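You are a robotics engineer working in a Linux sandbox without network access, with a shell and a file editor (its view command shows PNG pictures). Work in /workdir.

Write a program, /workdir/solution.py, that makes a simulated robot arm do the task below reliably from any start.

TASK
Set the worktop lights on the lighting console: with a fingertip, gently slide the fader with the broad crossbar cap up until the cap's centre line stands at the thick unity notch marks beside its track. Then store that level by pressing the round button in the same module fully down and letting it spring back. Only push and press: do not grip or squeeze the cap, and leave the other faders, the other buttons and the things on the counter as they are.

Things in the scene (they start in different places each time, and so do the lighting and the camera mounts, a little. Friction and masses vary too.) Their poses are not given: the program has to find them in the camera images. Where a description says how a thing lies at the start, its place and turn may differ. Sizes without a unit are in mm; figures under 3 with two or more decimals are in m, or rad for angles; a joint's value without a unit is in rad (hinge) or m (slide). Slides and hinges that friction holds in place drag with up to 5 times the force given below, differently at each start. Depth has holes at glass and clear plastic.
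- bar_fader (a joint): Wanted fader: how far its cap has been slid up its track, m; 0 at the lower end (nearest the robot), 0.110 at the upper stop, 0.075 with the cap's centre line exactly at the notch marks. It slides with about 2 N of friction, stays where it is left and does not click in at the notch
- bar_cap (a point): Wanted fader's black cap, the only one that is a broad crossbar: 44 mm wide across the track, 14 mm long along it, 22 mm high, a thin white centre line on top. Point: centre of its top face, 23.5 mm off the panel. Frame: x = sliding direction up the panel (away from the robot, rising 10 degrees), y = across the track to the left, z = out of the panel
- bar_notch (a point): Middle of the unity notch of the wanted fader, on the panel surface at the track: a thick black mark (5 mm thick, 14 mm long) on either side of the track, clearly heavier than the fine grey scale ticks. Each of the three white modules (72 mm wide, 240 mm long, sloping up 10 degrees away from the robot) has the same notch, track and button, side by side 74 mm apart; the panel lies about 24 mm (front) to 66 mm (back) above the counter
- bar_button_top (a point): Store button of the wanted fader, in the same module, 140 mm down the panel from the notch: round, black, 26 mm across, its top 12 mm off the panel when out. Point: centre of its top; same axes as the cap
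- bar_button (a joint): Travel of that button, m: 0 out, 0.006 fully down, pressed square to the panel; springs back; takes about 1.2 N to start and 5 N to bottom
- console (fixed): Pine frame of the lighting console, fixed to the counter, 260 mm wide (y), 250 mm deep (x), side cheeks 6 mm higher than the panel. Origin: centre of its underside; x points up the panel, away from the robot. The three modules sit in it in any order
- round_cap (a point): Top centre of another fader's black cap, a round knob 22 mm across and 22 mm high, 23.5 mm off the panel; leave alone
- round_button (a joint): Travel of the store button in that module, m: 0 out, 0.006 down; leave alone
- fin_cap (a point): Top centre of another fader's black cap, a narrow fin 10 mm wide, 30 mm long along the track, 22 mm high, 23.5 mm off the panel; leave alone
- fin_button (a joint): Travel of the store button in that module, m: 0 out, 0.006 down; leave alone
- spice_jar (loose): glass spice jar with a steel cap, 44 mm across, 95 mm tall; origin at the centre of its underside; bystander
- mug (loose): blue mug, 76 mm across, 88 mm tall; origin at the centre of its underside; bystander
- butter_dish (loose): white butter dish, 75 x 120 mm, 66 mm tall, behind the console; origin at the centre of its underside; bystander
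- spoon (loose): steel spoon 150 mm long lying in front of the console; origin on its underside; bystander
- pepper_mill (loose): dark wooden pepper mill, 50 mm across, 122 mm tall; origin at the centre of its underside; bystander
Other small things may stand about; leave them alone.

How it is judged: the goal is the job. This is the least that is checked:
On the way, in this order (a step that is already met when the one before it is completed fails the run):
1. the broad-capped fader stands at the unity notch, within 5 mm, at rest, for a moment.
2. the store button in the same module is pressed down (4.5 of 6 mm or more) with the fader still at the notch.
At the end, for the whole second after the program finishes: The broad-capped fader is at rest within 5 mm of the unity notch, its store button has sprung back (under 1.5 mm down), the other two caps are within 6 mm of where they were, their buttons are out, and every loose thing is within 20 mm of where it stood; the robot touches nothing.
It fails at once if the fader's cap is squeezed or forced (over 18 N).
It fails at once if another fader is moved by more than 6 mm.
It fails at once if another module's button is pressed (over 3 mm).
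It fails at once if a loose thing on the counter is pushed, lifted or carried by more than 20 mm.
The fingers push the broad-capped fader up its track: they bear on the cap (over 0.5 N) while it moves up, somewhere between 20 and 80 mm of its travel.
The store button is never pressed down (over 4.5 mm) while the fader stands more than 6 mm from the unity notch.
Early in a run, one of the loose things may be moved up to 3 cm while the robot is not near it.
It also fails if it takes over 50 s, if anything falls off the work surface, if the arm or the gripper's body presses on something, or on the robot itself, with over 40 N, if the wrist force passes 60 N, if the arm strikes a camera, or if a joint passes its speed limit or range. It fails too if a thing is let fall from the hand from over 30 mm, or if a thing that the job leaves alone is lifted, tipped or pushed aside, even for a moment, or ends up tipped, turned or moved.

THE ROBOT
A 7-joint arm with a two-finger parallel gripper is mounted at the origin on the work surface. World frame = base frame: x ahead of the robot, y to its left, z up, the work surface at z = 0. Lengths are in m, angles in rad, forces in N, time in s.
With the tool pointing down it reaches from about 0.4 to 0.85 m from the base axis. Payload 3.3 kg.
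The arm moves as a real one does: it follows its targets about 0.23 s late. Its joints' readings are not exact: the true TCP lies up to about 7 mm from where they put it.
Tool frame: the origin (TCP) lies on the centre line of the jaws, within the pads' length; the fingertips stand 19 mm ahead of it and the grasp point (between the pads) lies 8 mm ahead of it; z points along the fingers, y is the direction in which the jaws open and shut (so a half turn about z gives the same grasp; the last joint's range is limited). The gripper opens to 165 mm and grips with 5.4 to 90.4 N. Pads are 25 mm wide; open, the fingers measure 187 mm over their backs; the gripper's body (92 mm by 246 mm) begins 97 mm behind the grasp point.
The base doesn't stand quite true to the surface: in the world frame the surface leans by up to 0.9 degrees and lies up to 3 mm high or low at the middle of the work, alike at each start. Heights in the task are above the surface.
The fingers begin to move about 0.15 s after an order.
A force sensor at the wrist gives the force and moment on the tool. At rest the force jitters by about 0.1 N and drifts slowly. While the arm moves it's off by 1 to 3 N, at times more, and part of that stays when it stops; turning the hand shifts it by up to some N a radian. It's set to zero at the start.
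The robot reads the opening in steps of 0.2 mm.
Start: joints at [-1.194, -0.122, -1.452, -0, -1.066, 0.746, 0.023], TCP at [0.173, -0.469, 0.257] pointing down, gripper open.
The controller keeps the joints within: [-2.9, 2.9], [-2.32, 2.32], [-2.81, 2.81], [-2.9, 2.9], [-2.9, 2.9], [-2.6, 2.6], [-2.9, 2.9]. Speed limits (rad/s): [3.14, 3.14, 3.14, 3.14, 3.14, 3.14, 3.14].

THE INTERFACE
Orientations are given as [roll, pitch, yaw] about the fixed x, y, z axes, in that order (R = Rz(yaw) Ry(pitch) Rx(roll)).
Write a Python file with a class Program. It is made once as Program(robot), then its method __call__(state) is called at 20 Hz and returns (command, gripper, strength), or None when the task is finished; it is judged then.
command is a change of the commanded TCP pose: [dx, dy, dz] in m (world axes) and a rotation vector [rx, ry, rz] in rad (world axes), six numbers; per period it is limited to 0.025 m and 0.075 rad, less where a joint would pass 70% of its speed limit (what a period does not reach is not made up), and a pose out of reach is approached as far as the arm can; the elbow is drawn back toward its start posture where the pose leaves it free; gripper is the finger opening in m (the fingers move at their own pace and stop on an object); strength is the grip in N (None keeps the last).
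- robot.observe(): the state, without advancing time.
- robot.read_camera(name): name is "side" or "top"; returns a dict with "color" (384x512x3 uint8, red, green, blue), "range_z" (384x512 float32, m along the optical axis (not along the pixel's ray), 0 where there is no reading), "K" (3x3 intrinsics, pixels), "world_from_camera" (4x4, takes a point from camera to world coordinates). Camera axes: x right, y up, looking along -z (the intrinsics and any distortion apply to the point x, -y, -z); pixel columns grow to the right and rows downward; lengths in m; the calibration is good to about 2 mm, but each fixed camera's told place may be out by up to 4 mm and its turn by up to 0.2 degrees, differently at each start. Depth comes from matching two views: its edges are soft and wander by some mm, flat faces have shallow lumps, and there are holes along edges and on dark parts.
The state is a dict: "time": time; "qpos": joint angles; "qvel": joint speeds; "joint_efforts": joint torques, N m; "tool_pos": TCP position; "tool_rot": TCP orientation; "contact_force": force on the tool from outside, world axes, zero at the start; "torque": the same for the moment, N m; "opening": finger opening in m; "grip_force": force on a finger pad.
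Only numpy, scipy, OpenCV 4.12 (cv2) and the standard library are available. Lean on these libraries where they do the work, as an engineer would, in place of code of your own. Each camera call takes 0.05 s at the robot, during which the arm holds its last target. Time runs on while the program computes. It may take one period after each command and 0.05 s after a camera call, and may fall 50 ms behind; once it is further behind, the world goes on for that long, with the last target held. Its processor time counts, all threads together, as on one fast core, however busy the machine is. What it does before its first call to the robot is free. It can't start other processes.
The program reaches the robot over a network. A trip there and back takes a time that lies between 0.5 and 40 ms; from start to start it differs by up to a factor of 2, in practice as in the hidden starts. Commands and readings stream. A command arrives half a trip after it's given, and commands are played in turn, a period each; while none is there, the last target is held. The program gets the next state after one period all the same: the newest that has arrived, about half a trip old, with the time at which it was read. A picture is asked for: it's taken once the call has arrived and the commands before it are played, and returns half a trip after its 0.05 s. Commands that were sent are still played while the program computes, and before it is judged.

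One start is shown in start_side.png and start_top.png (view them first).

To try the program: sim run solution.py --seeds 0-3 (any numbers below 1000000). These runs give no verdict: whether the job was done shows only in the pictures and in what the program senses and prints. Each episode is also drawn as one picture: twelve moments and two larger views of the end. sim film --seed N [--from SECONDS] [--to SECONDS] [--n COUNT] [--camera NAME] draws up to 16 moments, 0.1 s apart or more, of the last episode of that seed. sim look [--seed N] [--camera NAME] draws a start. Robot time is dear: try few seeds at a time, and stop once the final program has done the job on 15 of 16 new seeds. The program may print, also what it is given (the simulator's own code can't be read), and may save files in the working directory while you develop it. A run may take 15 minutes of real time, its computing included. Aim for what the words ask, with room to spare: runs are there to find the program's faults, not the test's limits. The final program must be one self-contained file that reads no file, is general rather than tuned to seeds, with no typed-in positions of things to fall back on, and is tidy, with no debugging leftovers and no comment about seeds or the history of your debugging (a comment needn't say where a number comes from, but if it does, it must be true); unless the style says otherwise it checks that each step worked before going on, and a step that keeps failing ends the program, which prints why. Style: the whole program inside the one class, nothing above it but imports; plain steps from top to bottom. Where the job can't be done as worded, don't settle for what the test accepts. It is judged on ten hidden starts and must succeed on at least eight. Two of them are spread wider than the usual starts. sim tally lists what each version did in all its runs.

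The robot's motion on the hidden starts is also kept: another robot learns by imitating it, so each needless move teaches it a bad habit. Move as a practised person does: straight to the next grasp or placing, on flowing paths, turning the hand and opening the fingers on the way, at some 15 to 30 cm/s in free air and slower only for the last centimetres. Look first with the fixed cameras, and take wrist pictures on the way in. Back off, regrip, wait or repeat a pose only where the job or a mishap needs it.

View /workdir/start_side.png

View /workdir/start_top.png

```bash
cd /workdir; ls -la; sim --help; python3 -c "import numpy, scipy, cv2; print(numpy.__version__, scipy.__version__, cv2.__version__)"; nproc
```

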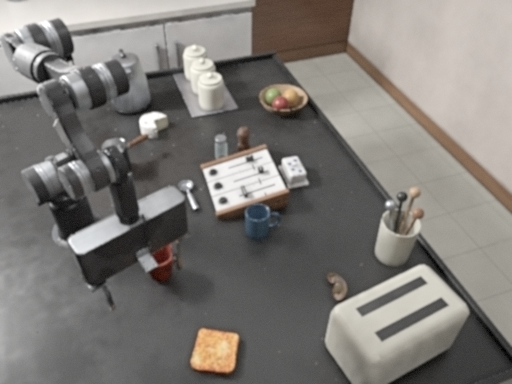

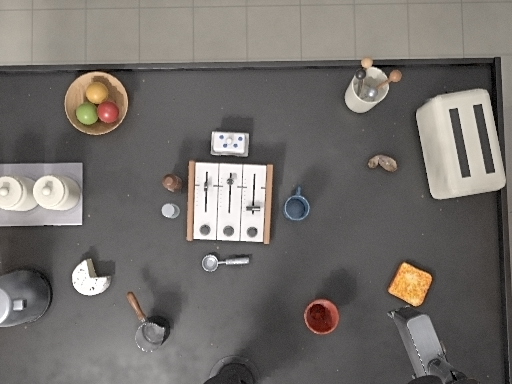

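```text
total 532
drwxr-xr-x  3 agent agent   4096 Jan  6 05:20 .
drwxr-xr-x 23 root  root    4096 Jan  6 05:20 ..
drwxr-xr-x  2 agent agent   4096 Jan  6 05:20 pics
-rw-r--r--  1 agent agent 259569 Jan  1  1970 start_side.png
-rw-r--r--  1 agent agent 269355 Jan  1  1970 start_top.png
usage: sim [-h] {run,look,film,tally} ...

positional arguments:
  {run,look,film,tally}

options:
  -h, --help            show this help message and exit
2.3.5 1.16.1 4.12.0
4
```

```bash
cd /workdir; for c in run look film tally; do sim $c --help; done; ls pics; sim tally
```

```bash
cd /workdir; mkdir -p data; cat > grab.py <<'E'
import numpy as np, pickle, time
class Program:
    def __init__(s, robot):
        s.r=robot
    def __call__(s, st):
        d={'st':st}
        for n in ('top','side'):
            d[n]=[s.r.read_camera(n) for _ in range(3)]
        print(st)
        for n in ('top','side'):
            print(d[n][0]['K'], d[n][0]['world_from_camera'], d[n][0].keys())
        pickle.dump(d,open('/workdir/data/g_%d.pkl'%int(abs(d['top'][0]['world_from_camera'][0,3])*1e6),'wb'))
        return None
E
sim run grab.py --seeds 0-3; ls data pics
```

```text
usage: sim run [-h] [--seeds SEEDS] [--film] program

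positional arguments:
  program

options:
  -h, --help     show this help message and exit
  --seeds SEEDS
  --film
usage: sim look [-h] [--seed SEED] [--camera CAMERA]

options:
  -h, --help       show this help message and exit
  --seed SEED
  --camera CAMERA
usage: sim film [-h] [--seed SEED] [--from START] [--to STOP] [--n N]
                [--camera CAMERA]

options:
  -h, --help       show this help message and exit
  --seed SEED
  --from START
  --to STOP
  --n N
  --camera CAMERA
usage: sim tally [-h] [program]

positional arguments:
  program

options:
  -h, --help  show this help message and exit
no runs yet
```

```text
seed 0: ran (1.72 s)
  peaks (forces smoothed over 0.04 s; joint_speed as a share of its limit): {'wrist_N': 0.06, 'joint_speed': 0.0}
  printed:
    {'time': 0.0, 'qpos': array([-1.19373223e+00, -1.20149307e-01, -1.45446150e+00,  4.34928189e-05,
           -1.06709317e+00,  7.44695792e-01,  2.35976220e-02]), 'qvel': array([-0.00236032, -0.00043362, -0.00228016,  0.00024079,  0.00105297,
            0.00445803,  0.00045653]), 'joint_efforts': array([  1.8534434 , -22.17104694,  26.5610341 ,  -1.60530896,
             2.5039439 ,   0.04471644,   0.02672811]), 'tool_pos': array([ 0.17293568, -0.46817003,  0.25493436]), 'tool_rot': array([-3.14152854, -0.00450825,  1.92427294]), 'contact_force': array([0., 0., 0.]), 'torque': array([-0.00409371, -0.00264797, -0.0061576 ]), 'grip_force': 0.0, 'opening': 0.16516799999999998}
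    [[488.69961614   0.         248.51863869]
     [  0.         488.69961614 197.30388276]
     [  0.           0.           1.        ]] [[-0.0059612   0.99869898 -0.05064398  0.49908243]
     [-0.99996055 -0.00628689 -0.00627418 -0.08055627]
     [-0.00658442  0.05060458  0.99869706  1.57361081]
     [ 0.          0.          0.          1.        ]] dict_keys(['color', 'range_z', 'K', 'world_from_camera'])
    [[481.874115     0.         249.73241836]
     [  0.         481.874115   186.21569755]
     [  0.           0.           1.        ]] [[ 0.94455539  0.22293807 -0.24106791  0.19588644]
     [-0.32831902  0.63082639 -0.70303961 -1.18183916]
     [-0.00466229  0.74320703  0.66904527  1.1359502 ]
     [ 0.          0.          0.          1.        ]] dict_keys(['color', 'range_z', 'K', 'world_from_camera'])
seed 1: ran (1.74 s)
  peaks (forces smoothed over 0.04 s; joint_speed as a share of its limit): {'wrist_N': 0.06, 'joint_speed': 0.0}
  printed:
    {'time': 0.0, 'qpos': array([-1.19372363e+00, -1.20141424e-01, -1.45447350e+00,  3.49313596e-05,
           -1.06709074e+00,  7.44718543e-01,  2.35806213e-02]), 'qvel': array([-0.00198003,  0.00053219,  0.00268152,  0.0024906 ,  0.00137941,
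            0.00248401,  0.00120159]), 'joint_efforts': array([ 1.85732184e+00, -2.21421877e+01,  2.65749078e+01, -1.57095523e+00,
            2.52965137e+00,  5.58004177e-02,  2.62762498e-02]), 'tool_pos': array([ 0.17293193, -0.46815971,  0.25492435]), 'tool_rot': array([-3.14151935, -0.00454824,  1.9242965 ]), 'contact_force': array([0., 0., 0.]), 'torque': array([ 0.00607638, -0.01390247,  0.00411319]), 'grip_force': 0.0, 'opening': 0.16516799999999998}
    [[488.69961614   0.         248.51863869]
     [  0.         488.69961614 197.30388276]
     [  0.           0.           1.        ]] [[-0.02061617  0.998167   -0.05689996  0.48339595]
     [-0.99975122 -0.02106663 -0.00732818 -0.07124602]
     [-0.00851344  0.05673472  0.99835299  1.59714481]
     [ 0.          0.          0.          1.        ]] dict_keys(['color', 'range_z', 'K', 'world_from_camera'])
    [[481.874115     0.         249.73241836]
     [  0.         481.874115   186.21569755]
     [  0.           0.           1.        ]] [[ 0.93598144  0.2591558  -0.23827929  0.19519261]
     [-0.3506076   0.6249946  -0.69746402 -1.16708686]
     [-0.03182858  0.7363559   0.67584534  1.15133076]
     [ 0.          0.          0.          1.        ]] dict_keys(['color', 'range_z', 'K', 'world_from_camera'])
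seed 2: ran (1.69 s)
  peaks (forces smoothed over 0.04 s; joint_speed as a share of its limit): {'wrist_N': 0.06, 'joint_speed': 0.0}
  printed:
    {'time': 0.0, 'qpos': array([-1.19371205e+00, -1.20141130e-01, -1.45446797e+00,  4.26907423e-05,
           -1.06710010e+00,  7.44725443e-01,  2.35863534e-02]), 'qvel': array([ 0.00186147,  0.00156981,  0.00143214, -0.00165515,  0.00105837,
            0.00115704,  0.0003977 ]), 'joint_efforts': array([ 1.85292277e+00, -2.21686772e+01,  2.65317753e+01, -1.60562374e+00,
            2.51185020e+00,  4.66750753e-02, -4.48774981e-03]), 'tool_pos': array([ 0.17293895, -0.46815195,  0.25492621]), 'tool_rot': array([-3.14152661, -0.00455944,  1.92430419]), 'contact_force': array([0., 0., 0.]), 'torque': array([ 0.00153031,  0.00798375, -0.00434825]), 'grip_force': 0.0, 'opening': 0.16516799999999998}
    [[488.69961614   0.         248.51863869]
     [  0.         488.69961614 197.30388276]
     [  0.           0.           1.        ]] [[ 0.0126757   0.99846504 -0.05391565  0.49295624]
     [-0.99984686  0.01330696  0.01136554 -0.05385264]
     [ 0.01206555  0.05376333  0.99848081  1.60183401]
     [ 0.          0.          0.          1.        ]] dict_keys(['color', 'range_z', 'K', 'world_from_camera'])
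    [[481.874115     0.         249.73241836]
     [  0.         481.874115   186.21569755]
     [  0.           0.           1.        ]] [[ 0.93802711  0.24034512 -0.24967853  0.19191266]
     [-0.34654535  0.64346506 -0.68253867 -1.16542043]
     [-0.00338543  0.72676471  0.68687815  1.17322605]
     [ 0.          0.          0.          1.        ]] dict_keys(['color', 'range_z', 'K', 'world_from_camera'])
seed 3: ran (1.7 s)
  peaks (forces smoothed over 0.04 s; joint_speed as a share of its limit): {'wrist_N': 0.06, 'joint_speed': 0.0}
  printed:
    {'time': 0.0, 'qpos': array([-1.19372039e+00, -1.20142677e-01, -1.45447656e+00,  4.17132874e-05,
           -1.06707917e+00,  7.44714011e-01,  2.35890656e-02]), 'qvel': array([ 5.03973402e-04,  2.08308003e-03, -6.39583145e-04, -1.04963890e-03,
           -2.01580119e-04, -1.07238362e-03,  5.85537045e-05]), 'joint_efforts': array([  1.88222244, -22.15635331,  26.54684245,  -1.63197955,
             2.51109992,   0.06342572,   0.0322993 ]), 'tool_pos': array([ 0.17293853, -0.46816343,  0.25492421]), 'tool_rot': array([-3.14152624, -0.0045341 ,  1.92429291]), 'contact_force': array([0., 0., 0.]), 'torque': array([-0.00404409, -0.00562202, -0.00859705]), 'grip_force': 0.0, 'opening': 0.16516799999999998}
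    [[488.69961614   0.         248.51863869]
     [  0.         488.69961614 197.30388276]
     [  0.           0.           1.        ]] [[ 0.023232    0.99922996 -0.03161906  0.50725988]
     [-0.99961172  0.02273093 -0.01611555 -0.06996766]
     [-0.01538441  0.03198118  0.99937006  1.60067088]
     [ 0.          0.          0.          1.        ]] dict_keys(['color', 'range_z', 'K', 'world_from_camera'])
    [[481.874115     0.         249.73241836]
     [  0.         481.874115   186.21569755]
     [  0.           0.           1.        ]] [[ 0.9403021   0.23162871 -0.24935937  0.17547696]
     [-0.34032265  0.63232012 -0.69595385 -1.15990159]
     [-0.00352795  0.73926951  0.67340043  1.1360838 ]
     [ 0.          0.          0.          1.        ]] dict_keys(['color', 'range_z', 'K', 'world_from_camera'])
4 run
data:
g_483395.pkl
g_492956.pkl
g_499082.pkl
g_507259.pkl

pics:
```

```bash
cd /workdir; cat > v1.py <<'E'
import pickle,glob,numpy as np,cv2
rows=[]
for f in sorted(glob.glob('data/g_*.pkl')):
    d=pickle.load(open(f,'rb'))
    row=[]
    for n in ('top','side'):
        c=d[n][0]; K=c['K'];T=c['world_from_camera']
        v,u=np.mgrid[:384,:512]; z=c['range_z']
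        P=np.stack([(u-K[0,2])/K[0,0]*z,-(v-K[1,2])/K[1,1]*z,-z],-1)@T[:3,:3].T+T[:3,3]
        p=np.linalg.inv(T)@[0.57,0,0.04,1]; u0=int(K[0,2]+K[0,0]*p[0]/-p[2]); v0=int(K[1,2]-K[1,1]*p[1]/-p[2])
        sl=(slice(v0-70,v0+70),slice(u0-70,u0+70))
        h=cv2.applyColorMap(np.clip((P[...,2]+0.01)/0.12*255,0,255).astype(np.uint8),cv2.COLORMAP_TURBO); h[z==0]=0
        row+=[cv2.resize(c['color'][sl][...,::-1],None,fx=3.5,fy=3.5,interpolation=cv2.INTER_CUBIC),cv2.resize(h[sl],None,fx=3.5,fy=3.5,interpolation=cv2.INTER_NEAREST)]
        print(np.std(d[n][0]['color'].astype(float)-d[n][1]['color']), np.median(np.abs(z-d[n][1]['range_z'])))
    rows.append(np.hstack(row))
cv2.imwrite('a.png',np.vstack(rows))
E
python3 v1.py
```

View /workdir/a.png

```text
3.0420079733798033 0.004582286
2.3635259023291337 0.004535556
3.1058961934949965 0.0045707226
2.192183937854061 0.0050997734
3.1834747597033677 0.0044292808
2.299743566398041 0.0049424767
3.137404521811812 0.0044921637
2.4211062050698557 0.0044278502
```

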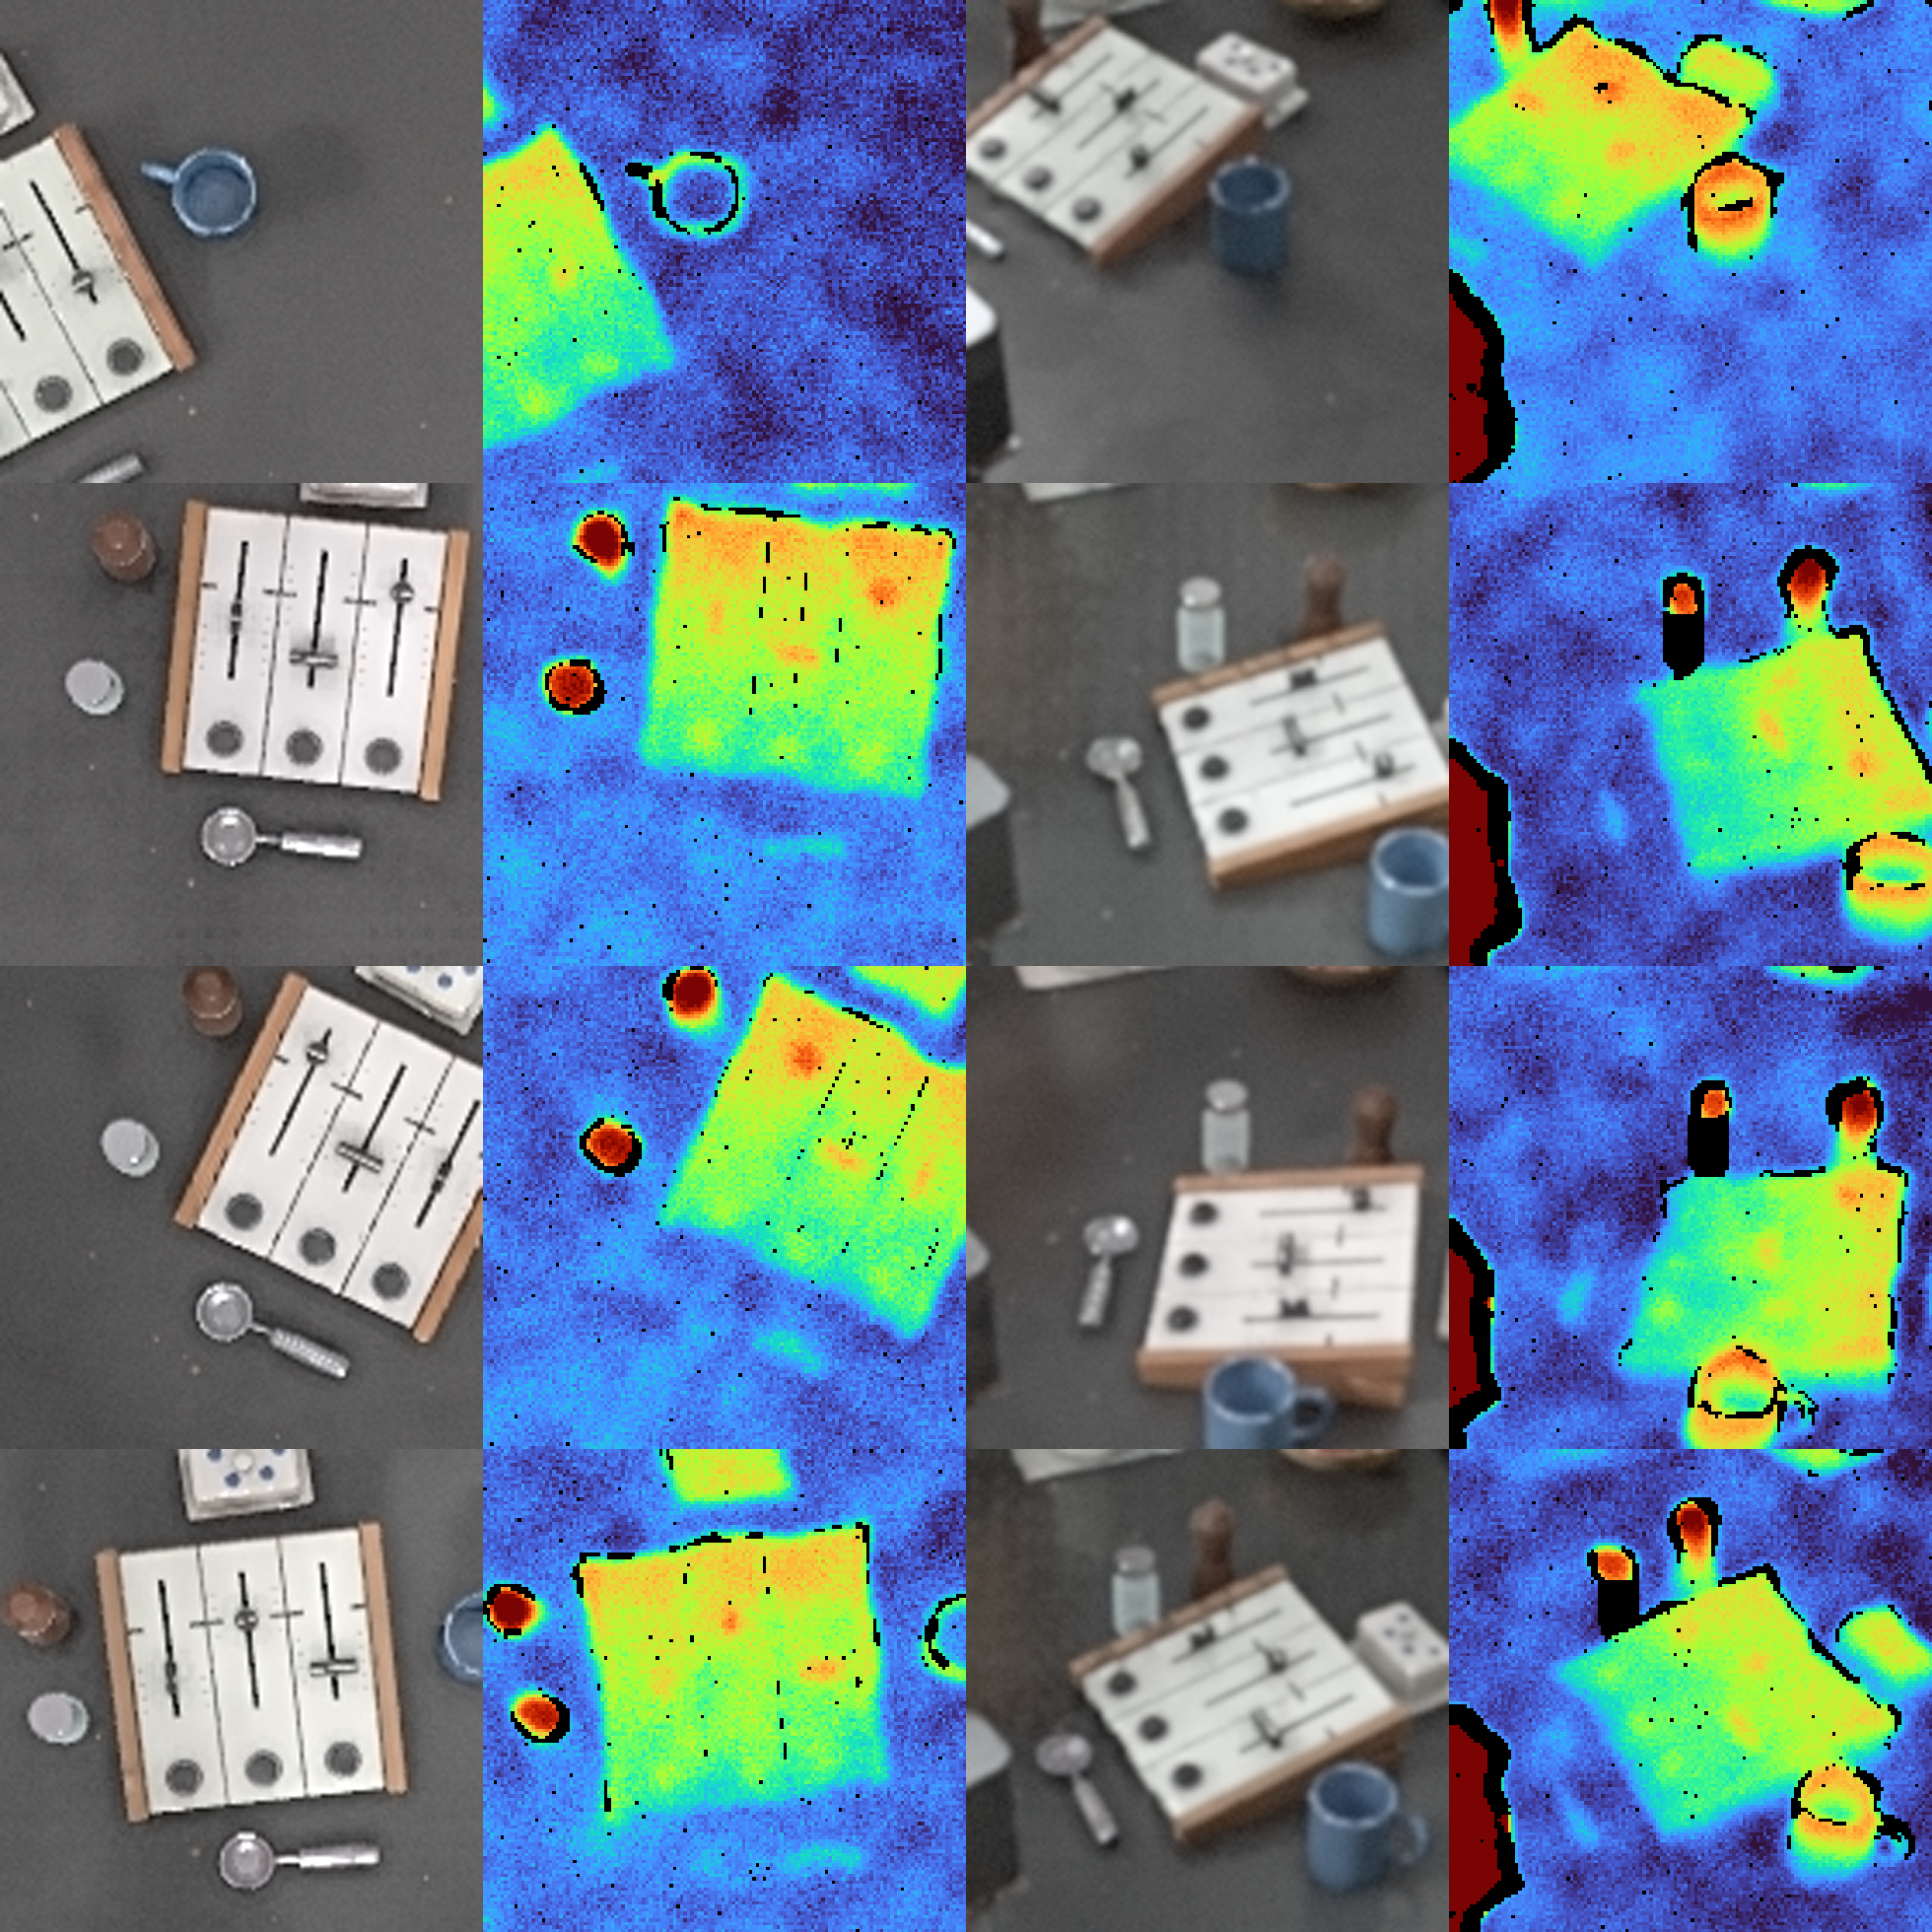

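```bash
cd /workdir; cat > v2.py <<'E'
import pickle,glob,numpy as np,cv2
from scipy.spatial.transform import Rotation as R
def cloud(c):
    K=c['K'];T=c['world_from_camera']
    v,u=np.mgrid[:384,:512]; z=c['range_z']
    return np.stack([(u-K[0,2])/K[0,0]*z,-(v-K[1,2])/K[1,1]*z,-z],-1)@T[:3,:3].T+T[:3,3], z>0
def proj(c,P):
    K=c['K'];T=c['world_from_camera']; p=(P-T[:3,3])@T[:3,:3]
    return np.stack([K[0,2]+K[0,0]*p[...,0]/-p[...,2],K[1,2]-K[1,1]*p[...,1]/-p[...,2]],-1)
rows=[]
for f in sorted(glob.glob('data/g_*.pkl')):
    d=pickle.load(open(f,'rb'))
    c=d['top'][0]; P,ok=cloud(c)
    g=c['color'].min(2)
    m=((g>140)&((P[...,2]>0.01)&(P[...,2]<0.09)|~ok)).astype(np.uint8)
    m=cv2.morphologyEx(m,cv2.MORPH_CLOSE,np.ones((3,3)))
    n,l,s,_=cv2.connectedComponentsWithStats(m); k=1+np.argmax(s[1:,4])
    pts=P[(l==k)&ok]
    (cx,cy),(w,h),a=cv2.minAreaRect(pts[:,:2].astype(np.float32)); a=(a+45)%90-45
    print(f,cx,cy,w,h,a)
    Rm=R.from_euler('ZY',[a,-10],degrees=True).as_matrix()
    row=[]
    for n in ('top','side'):
      for c in d[n][:2]:
        Q,ok=cloud(c); L=(Q-[cx,cy,0.045])@Rm
        sel=ok&(abs(L[...,0])<.1)&(abs(L[...,1])<.1)&(abs(L[...,2])<.02)
        A=np.c_[L[sel][:,:2],np.ones(sel.sum())]; co=np.linalg.lstsq(A,L[sel][:,2],rcond=None)[0]
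        r=np.hypot(Q[...,0]-cx,Q[...,1]-cy); s2=ok&(r<.4)&(abs(Q[...,2])<.02)
        for it in range(3):
            A=np.c_[Q[s2][:,:2]-[cx,cy],np.ones(s2.sum())]; c2=np.linalg.lstsq(A,Q[s2][:,2],rcond=None)[0]
            s2=ok&(r<.4)&(abs(Q[...,2]-(Q[...,:2]-[cx,cy])@c2[:2]-c2[2])<.009)
        print('  ',n,'panel',np.round(co,4),round(float(np.median(L[sel][:,2])),4),'table',np.round(c2,4))
      xs=np.arange(140,-140,-.5)/1e3
      X,Y=np.meshgrid(xs,xs,indexing='ij'); W=np.stack([X,Y,0*X],-1)@Rm.T+[cx,cy,0.045]
      uv=proj(c,W).astype(np.float32)
      im=np.mean([c['color'] for c in d[n]],0).astype(np.uint8)
      row.append(cv2.remap(im[...,::-1],uv,None,cv2.INTER_CUBIC))
    rows.append(np.vstack(row))
cv2.imwrite('a.png',np.hstack(rows))
E
python3 v2.py
```

View /workdir/a.png

```text
data/g_483395.pkl 0.5145294666290283 0.2326536625623703 0.24710384011268616 0.25121939182281494 26.271812438964844
   top panel [-0.0296  0.0207  0.0034] 0.003 table [-0.0102  0.0126  0.0045]
   top panel [-0.0094  0.0022  0.0041] 0.0037 table [-0.0112  0.0129  0.0046]
   side panel [-0.0166  0.0033  0.0125] 0.0128 table [-0.012   0.0074  0.0112]
   side panel [-0.0211  0.0052  0.0119] 0.0122 table [-0.0159  0.0062  0.0111]
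data/g_492956.pkl 0.6404563188552856 -0.07413658499717712 0.23824535310268402 0.24849551916122437 -5.3998870849609375
   top panel [-0.0165  0.006   0.008 ] 0.008 table [-0.0089  0.0069  0.0077]
   top panel [-0.0153  0.0122  0.0088] 0.0087 table [-0.0071  0.0064  0.0079]
   side panel [-0.0035  0.0144  0.0015] 0.0008 table [-0.0053  0.0074 -0.0001]
   side panel [0.0006 0.0037 0.0014] 0.0008 table [-0.0084  0.0087 -0.0001]
data/g_499082.pkl 0.6205689907073975 -0.10531283915042877 0.21958987414836884 0.246346116065979 -25.666259765625
   top panel [-0.021   0.0156  0.0053] 0.0053 table [-0.0091  0.0071  0.0053]
   top panel [-0.013   0.0099  0.005 ] 0.0047 table [-0.0089  0.0079  0.0055]
   side panel [-0.0174  0.0052  0.0026] 0.002 table [-0.0124  0.0084 -0.0001]
   side panel [0.0016 0.0125 0.0029] 0.0025 table [-0.0125  0.0098 -0.0004]
data/g_507259.pkl 0.5936316251754761 -0.01502092182636261 0.24693942070007324 0.23920848965644836 7.303121566772461
   top panel [-0.0337  0.0105  0.0064] 0.0062 table [-0.0113  0.0064  0.0059]
   top panel [-0.0324  0.0041  0.0064] 0.0064 table [-0.0102  0.0075  0.0058]
   side panel [-0.0501  0.0081  0.0022] 0.0016 table [-0.0114  0.0036  0.0002]
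   side panel [-0.0085  0.0177  0.0019] 0.0012 table [-0.0108  0.0027  0.0003]
```

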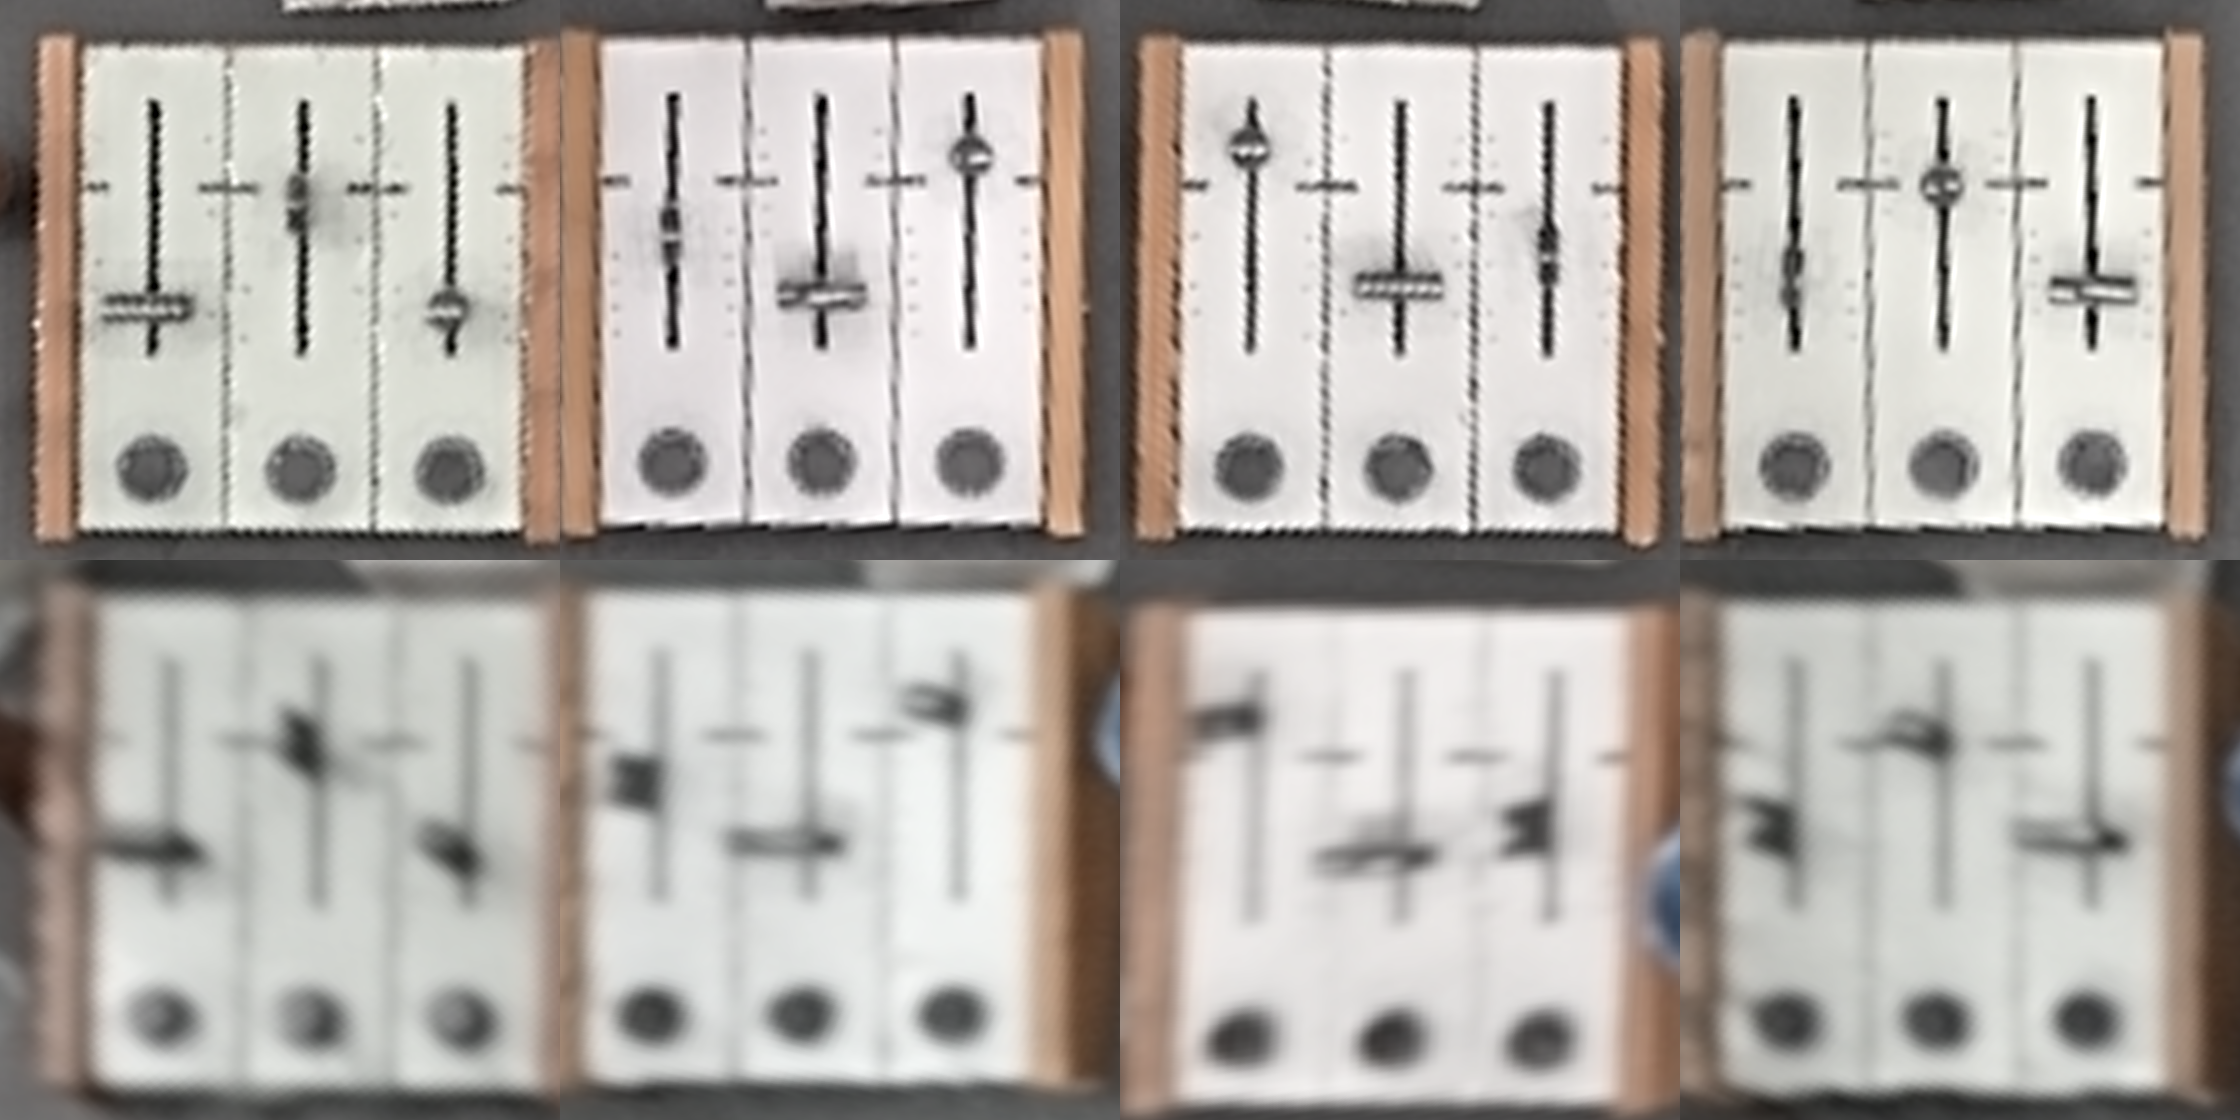

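```bash
cd /workdir; cat > percept.py <<'E'
import cv2
import numpy as np
from scipy.spatial.transform import Rotation


class Eyes:
    SLOPE = np.radians(10)
    PANEL_HEIGHT = 0.045
    MODULES = (0.074, 0.0, -0.074)
    NOTCH_X = 0.050
    BUTTON_X = NOTCH_X - 0.140
    CAP_TOP = 0.0235

    def panel_axes(self, yaw):
        return Rotation.from_euler("ZY", [yaw, -self.SLOPE]).as_matrix()

    @staticmethod
    def sample(view, image, points):
        pose, K = view["world_from_camera"], view["K"]
        p = (points - pose[:3, 3]) @ pose[:3, :3] * [1, -1, -1] @ K.T
        return cv2.remap(image, (p[..., :2] / p[..., 2:]).astype(np.float32), None, cv2.INTER_CUBIC)

    def rectify(self, view, origin, axes, xs, ys, height=0.0):
        x, y = np.meshgrid(xs, ys, indexing="ij")
        points = origin + np.dstack([x, y, np.full_like(x, height)]) @ axes.T
        return self.sample(view, view["color"].mean(2, dtype=np.float32), points)

    def drawing(self, x, y):
        lane = np.abs(np.abs(y)[..., None] - [0, 0.074]).min(-1)
        shade = np.where((abs(x) < 0.120) & (abs(y) < 0.110), 1.0, 0.3)
        shade[(abs(x) < 0.125) & (abs(y) >= 0.110) & (abs(y) < 0.130)] = 0.55
        shade[(abs(x) < 0.120) & (abs(abs(y) - 0.037) < 0.001)] = 0.3
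        shade[(abs(x - 0.030) < 0.064) & (lane < 0.0025)] = 0.1
        shade[(abs(x - self.NOTCH_X) < 0.0025) & (abs(lane - 0.029) < 0.007)] = 0.3
        shade[np.hypot(x - self.BUTTON_X, lane) < 0.0165] = 0.3
        return shade.astype(np.float32)

    def find(self, view):
        step = 0.004
        xs, ys = np.arange(0.2, 1.05, step), np.arange(-0.6, 0.6, step)
        plan = self.rectify(view, np.zeros(3), np.eye(3), xs, ys, self.PANEL_HEIGHT)
        plan = cv2.GaussianBlur(plan, None, 1)
        grid = np.arange(-32, 33) * step
        x, y = np.meshgrid(grid, grid, indexing="ij")
        found = []
        for yaw in np.radians(np.arange(-72, 73, 4)):
            c, s = np.cos(yaw), np.sin(yaw)
            pattern = cv2.GaussianBlur(self.drawing(c * x + s * y, c * y - s * x), None, 1)
            _, score, _, (j, i) = cv2.minMaxLoc(cv2.matchTemplate(plan, pattern, cv2.TM_CCOEFF_NORMED))
            found.append((score, xs[i + 32], ys[j + 32], yaw))
        score, x0, y0, yaw = max(found)
        origin = np.array([x0, y0, self.PANEL_HEIGHT])
        grid = np.arange(-128, 129) * 0.001
        pattern = cv2.GaussianBlur(self.drawing(*np.meshgrid(grid+1e-5, grid+1e-5, indexing="ij")), None, 1.5)
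        for _ in range(2):
            axes = self.panel_axes(yaw)
            seen = self.rectify(view, origin, axes, grid, grid)
            fit, warp = cv2.findTransformECC(pattern, seen, np.eye(2, 3, dtype=np.float32), cv2.MOTION_EUCLIDEAN,
                                             (cv2.TERM_CRITERIA_COUNT | cv2.TERM_CRITERIA_EPS, 25, 1e-4), None, 5)
            dy, dx = (warp @ [128, 128, 1] - 128) * 0.001
            origin[:2] += (axes @ [dx, dy, 0])[:2]
            yaw -= np.arctan2(warp[1, 0], warp[0, 0])
        return origin, yaw, score, fit

    def cap(self, view, origin, axes):
        xs = np.arange(-0.045, 0.105, 0.0005)
        out=[]
        for m in self.MODULES:
            s = self.rectify(view, origin, axes, xs, m + np.r_[-0.019:-0.0125:0.001, 0.013:0.0195:0.001], self.CAP_TOP)
            out.append(s.mean(1))
        return xs, np.array(out)
E
cat > v3.py <<'E'
import pickle,glob,numpy as np,cv2,time
from percept import Eyes
import matplotlib; matplotlib.use('Agg'); import matplotlib.pyplot as plt
e=Eyes(); fs=sorted(glob.glob('data/g_*.pkl'))
fig,ax=plt.subplots(3,len(fs),figsize=(20,13))
for k,f in enumerate(fs):
    d=pickle.load(open(f,'rb'))
    for c in d['top']:
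        t=time.process_time(); o,yaw,sc,fit=e.find(c); print(o,np.degrees(yaw),sc,fit,time.process_time()-t)
    A=e.panel_axes(yaw); g=np.arange(-.13,.13,.0005)
    ax[0,k].imshow(e.rectify(c,o,A,g,g),extent=[-130,130,130,-130],cmap='gray')
    xs,p=e.cap(c,o,A); ax[1,k].plot(xs*1e3,p.T)
    for m in e.MODULES: ax[2,k].plot(xs*1e3,e.rectify(c,o,A,xs,m+np.r_[-.033:-.025:.001,.026:.034:.001]).mean(1))
    ax[2,k].grid();ax[1,k].grid()
plt.tight_layout();plt.savefig('a.png',dpi=90)
E
python3 v3.py
```

```text
Traceback (most recent call last):
  File "/workdir/v3.py", line 3, in <module>
    import matplotlib; matplotlib.use('Agg'); import matplotlib.pyplot as plt
    ^^^^^^^^^^^^^^^^^
ModuleNotFoundError: No module named 'matplotlib'
```

```bash
cd /workdir; cat > pl.py <<'E'
import numpy as np,cv2
COL=[(0,0,220),(0,150,0),(220,0,0),(0,0,0),(200,0,200),(0,160,200)]
def plot(x,Y,w=520,h=300,title=''):
    x=np.asarray(x,float);Y=np.atleast_2d(np.asarray(Y,float)); im=np.full((h,w,3),255,np.uint8)
    lo,hi=np.nanmin(Y),np.nanmax(Y)+1e-9
    fx=lambda v:(45+(v-x.min())/(np.ptp(x))*(w-55)); fy=lambda v:(h-20-(v-lo)/(hi-lo)*(h-35))
    def ticks(a,b):
        s=10**np.floor(np.log10((b-a)/5)); s*=[m for m in (1,2,5,10) if (b-a)/(s*m)<=12][0]
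        return np.arange(np.ceil(a/s)*s,b,s)
    for t in ticks(x.min(),x.max()):
        cv2.line(im,(int(fx(t)),0),(int(fx(t)),h-20),(225,)*3); cv2.putText(im,'%g'%round(t,5),(int(fx(t))-10,h-5),0,.38,(0,0,0))
    for t in ticks(lo,hi):
        cv2.line(im,(45,int(fy(t))),(w,int(fy(t))),(225,)*3); cv2.putText(im,'%g'%round(t,5),(0,int(fy(t))+4),0,.38,(0,0,0))
    for y,c in zip(Y,COL): cv2.polylines(im,[(np.c_[fx(x),fy(y)]*16).astype(np.int32)],False,c,1,cv2.LINE_AA,4)
    cv2.putText(im,title,(60,12),0,.45,(0,0,0)); return im
E
cat > v3.py <<'E'
import pickle,glob,numpy as np,cv2,time
from percept import Eyes
from pl import plot
e=Eyes(); fs=sorted(glob.glob('data/g_*.pkl'));cols=[]
for k,f in enumerate(fs):
    d=pickle.load(open(f,'rb'))
    for c in d['top']:
        t=time.process_time(); o,yaw,sc,fit=e.find(c); print(o,np.degrees(yaw),sc,fit,time.process_time()-t)
    A=e.panel_axes(yaw); g=-np.arange(-.13,.13,.0005)[:520]
    im=cv2.cvtColor(np.clip(e.rectify(c,o,A,g,g),0,255).astype(np.uint8),cv2.COLOR_GRAY2BGR)
    xs,p=e.cap(c,o,A)
    cols.append(np.vstack([im,plot(xs*1e3,p),plot(xs*1e3,[e.rectify(c,o,A,xs,m+np.r_[-.033:-.025:.001,.026:.034:.001]).mean(1) for m in e.MODULES])]))
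cv2.imwrite('a.png',np.hstack(cols))
E
python3 v3.py
```

View /workdir/a.png

```text
[0.51602048 0.22133429 0.045     ] 25.903409861478476 0.9400944709777832 0.9109586989486428 0.219938395
[0.51602211 0.22133204 0.045     ] 25.903692603962675 0.9404200911521912 0.9110319248776092 0.08382972200000005
[0.5160168  0.22133542 0.045     ] 25.902618770159105 0.9403863549232483 0.9112903877370299 0.08535507299999989
[ 0.64119661 -0.06439521  0.045     ] -5.392218869565921 0.9040842056274414 0.915828102887098 0.07908899000000003
[ 0.64119908 -0.06439778  0.045     ] -5.393526880807459 0.9039204120635986 0.9156343592395936 0.07418464899999999
[ 0.64119293 -0.06439639  0.045     ] -5.391891127207467 0.9039144515991211 0.9155950666233089 0.07678005899999985
[ 0.61792842 -0.10337258  0.045     ] -26.08151492051248 0.9394111633300781 0.9255640415821235 0.07745168000000002
[ 0.61792719 -0.1033737   0.045     ] -26.082396915379803 0.939365565776825 0.9255663203371144 0.07861132000000004
[ 0.61793011 -0.10337382  0.045     ] -26.08581802306592 0.9392243027687073 0.9256853127961284 0.08014091099999998
[ 0.59093325 -0.00652411  0.045     ] 7.460867177072956 0.9344549179077148 0.9176466434086038 0.07589294899999999
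[ 0.5909292  -0.00652464  0.045     ] 7.461897850284173 0.9343417286872864 0.9175784856640219 0.07533433900000008
[ 0.59092914 -0.00652239  0.045     ] 7.462222574419386 0.9344116449356079 0.9176554628773083 0.0764277499999999
```

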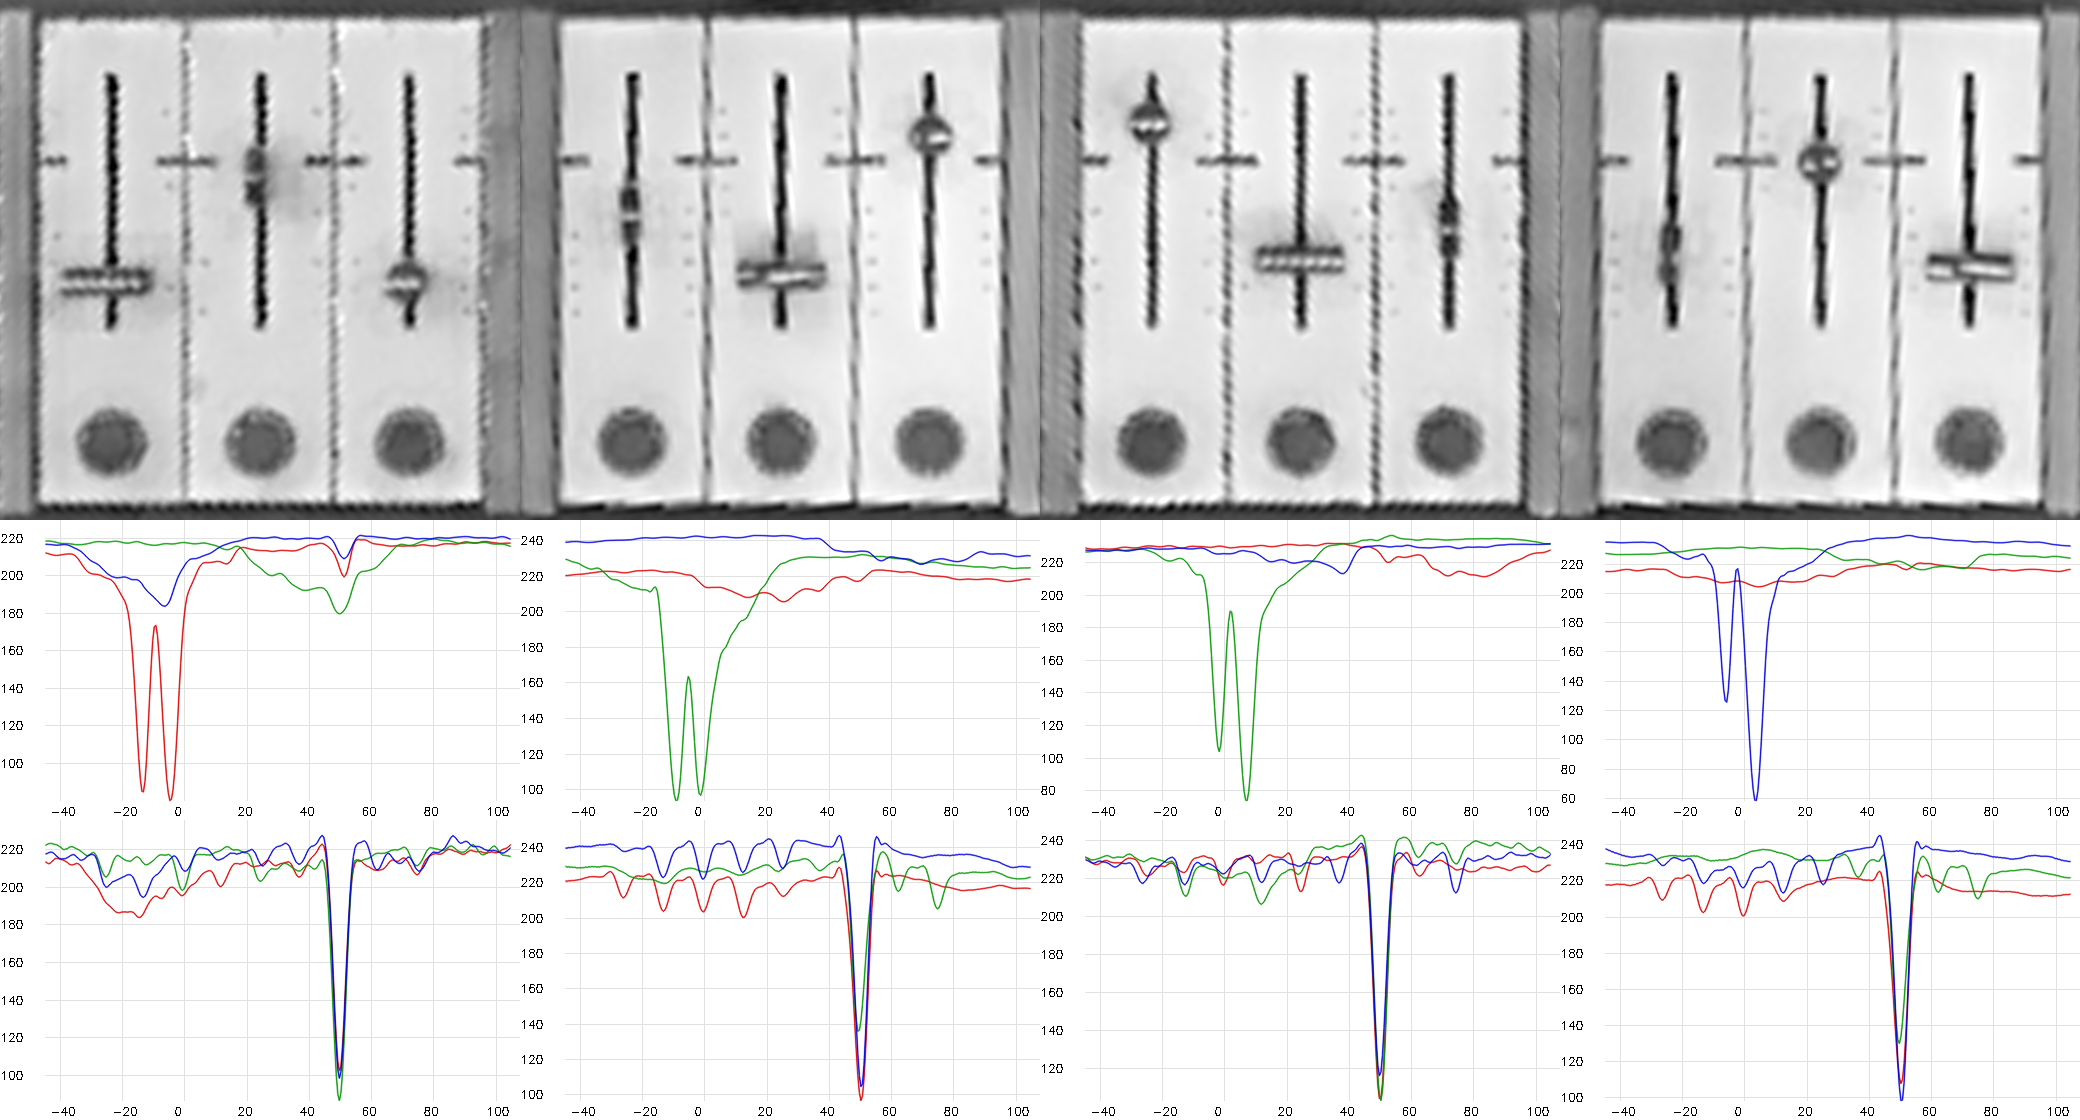

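```bash
cd /workdir; cat percept.py > exp1.py; cat >> exp1.py <<'E'

import pickle
class Program(Eyes):
    def __init__(s, robot):
        s.robot=robot; s.log=[]; s.pics=[]; s.gen=s.run()
    def __call__(s, st):
        s.st=st
        c=next(s.gen,None)
        s.log.append((st,s.p.copy(),s.phase))
        if c is None:
            pickle.dump(dict(log=s.log,pics=s.pics,o=s.o,A=s.A,cap=s.capx,m=s.m),open('/workdir/data/e_%d.pkl'%int(s.pics[0][2]['world_from_camera'][0,3]*1e6),'wb'))
            return None
        return c,0.0,20.0
    def snap(s,n):
        v=s.robot.read_camera(n); s.pics.append((n,s.st,v)); return v
    def to(s,p,r=None):
        r=s.r if r is None else r
        c=np.r_[p-s.p,(r*s.r.inv()).as_rotvec()]; s.p=p; s.r=r; return c
    def W(s,x,z): return s.o+s.A@[x,s.m,z+0.019]
    def line(s,p,T):
        a=s.p
        for u in np.linspace(0,1,int(T*20)+1)[1:]: yield s.to(a+(p-a)*(3*u*u-2*u**3))
    def hold(s,T):
        for _ in range(int(T*20)): yield s.to(s.p)
    def run(s):
        s.phase='go'
        s.p=s.st['tool_pos'].copy(); s.r=Rotation.from_euler('xyz',s.st['tool_rot'])
        v=s.snap('top'); s.snap('side')
        s.o,yaw,_,_=s.find(v); s.A=s.panel_axes(yaw); s.o[2]+=0.003
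        xs,pr=s.cap(v,s.o,s.A); pr=cv2.blur(pr,(28,1)); k,i=np.unravel_index(pr.argmin(),pr.shape)
        s.m=s.MODULES[k]; s.capx=xs[i]; print(s.o,yaw,s.m,s.capx)
        R=Rotation.from_matrix(s.A@np.diag([-1,1,-1]))
        x0=s.capx-0.007-0.0125-0.016
        P=np.array([s.p,s.p*.5+.5*s.W(x0,.2),s.W(x0,.25),s.W(x0,.04)]); r0=s.r; rv=(R*r0.inv()).as_rotvec()
        for t in np.linspace(0,1,71)[1:]:
            u=3*t*t-2*t**3; w=min(1,u/.85)
            yield s.to(np.array([(1-u)**3,3*u*(1-u)**2,3*u*u*(1-u),u**3])@P,Rotation.from_rotvec(rv*(3*w*w-2*w**3))*r0)
        s.phase='down'
        yield from s.line(s.W(x0,.012),.8); yield from s.hold(.6)
        s.snap('top'); s.snap('side')
        s.phase='push'
        for x in np.arange(x0,0.05-0.0195,0.00125): yield s.to(s.W(x,.012))
        yield from s.hold(.8)
        s.snap('top'); s.snap('side')
        s.phase='tobutton'
        yield from s.line(s.W(x-.02,.03),.5)
        yield from s.line(s.W(-.09,.03),1.0); yield from s.hold(.6)
        s.snap('top'); s.snap('side')
        s.phase='press'; f0=s.st['contact_force']@s.A[:,2]
        for z in np.arange(.03,-.01,-.0005):
            yield s.to(s.W(-.09,z))
            if s.st['contact_force']@s.A[:,2]-f0>9: break
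        yield from s.hold(.6); s.snap('side')
        s.phase='up'
        yield from s.line(s.W(-.09,.06),.8); yield from s.hold(.4)
E
sim run exp1.py --seeds 0-1; ls pics data
```

```text
seed 0: ran (16.81 s, 0.07 s of it while the program computed)
  peaks (forces smoothed over 0.04 s; joint_speed as a share of its limit): {'wrist_N': 21.42, 'joint_speed': 0.22}
  printed:
    [ 0.61792842 -0.10337258  0.048     ] -0.4552083092709699 0.0 0.0030000000000000443
seed 1: ran (17.07 s, 0.07 s of it while the program computed)
  peaks (forces smoothed over 0.04 s; joint_speed as a share of its limit): {'wrist_N': 22.68, 'joint_speed': 0.43}
  printed:
    [0.51602048 0.22133429 0.048     ] 0.45209978957636765 0.074 -0.008999999999999966
seed 0 drawn, picture: /workdir/pics/film_6_0.png
seed 1 drawn, picture: /workdir/pics/film_6_1.png
2 run
data:
e_483395.pkl
e_499082.pkl
g_483395.pkl
g_492956.pkl
g_499082.pkl
g_507259.pkl

pics:
film_6_0.png
film_6_1.png
```

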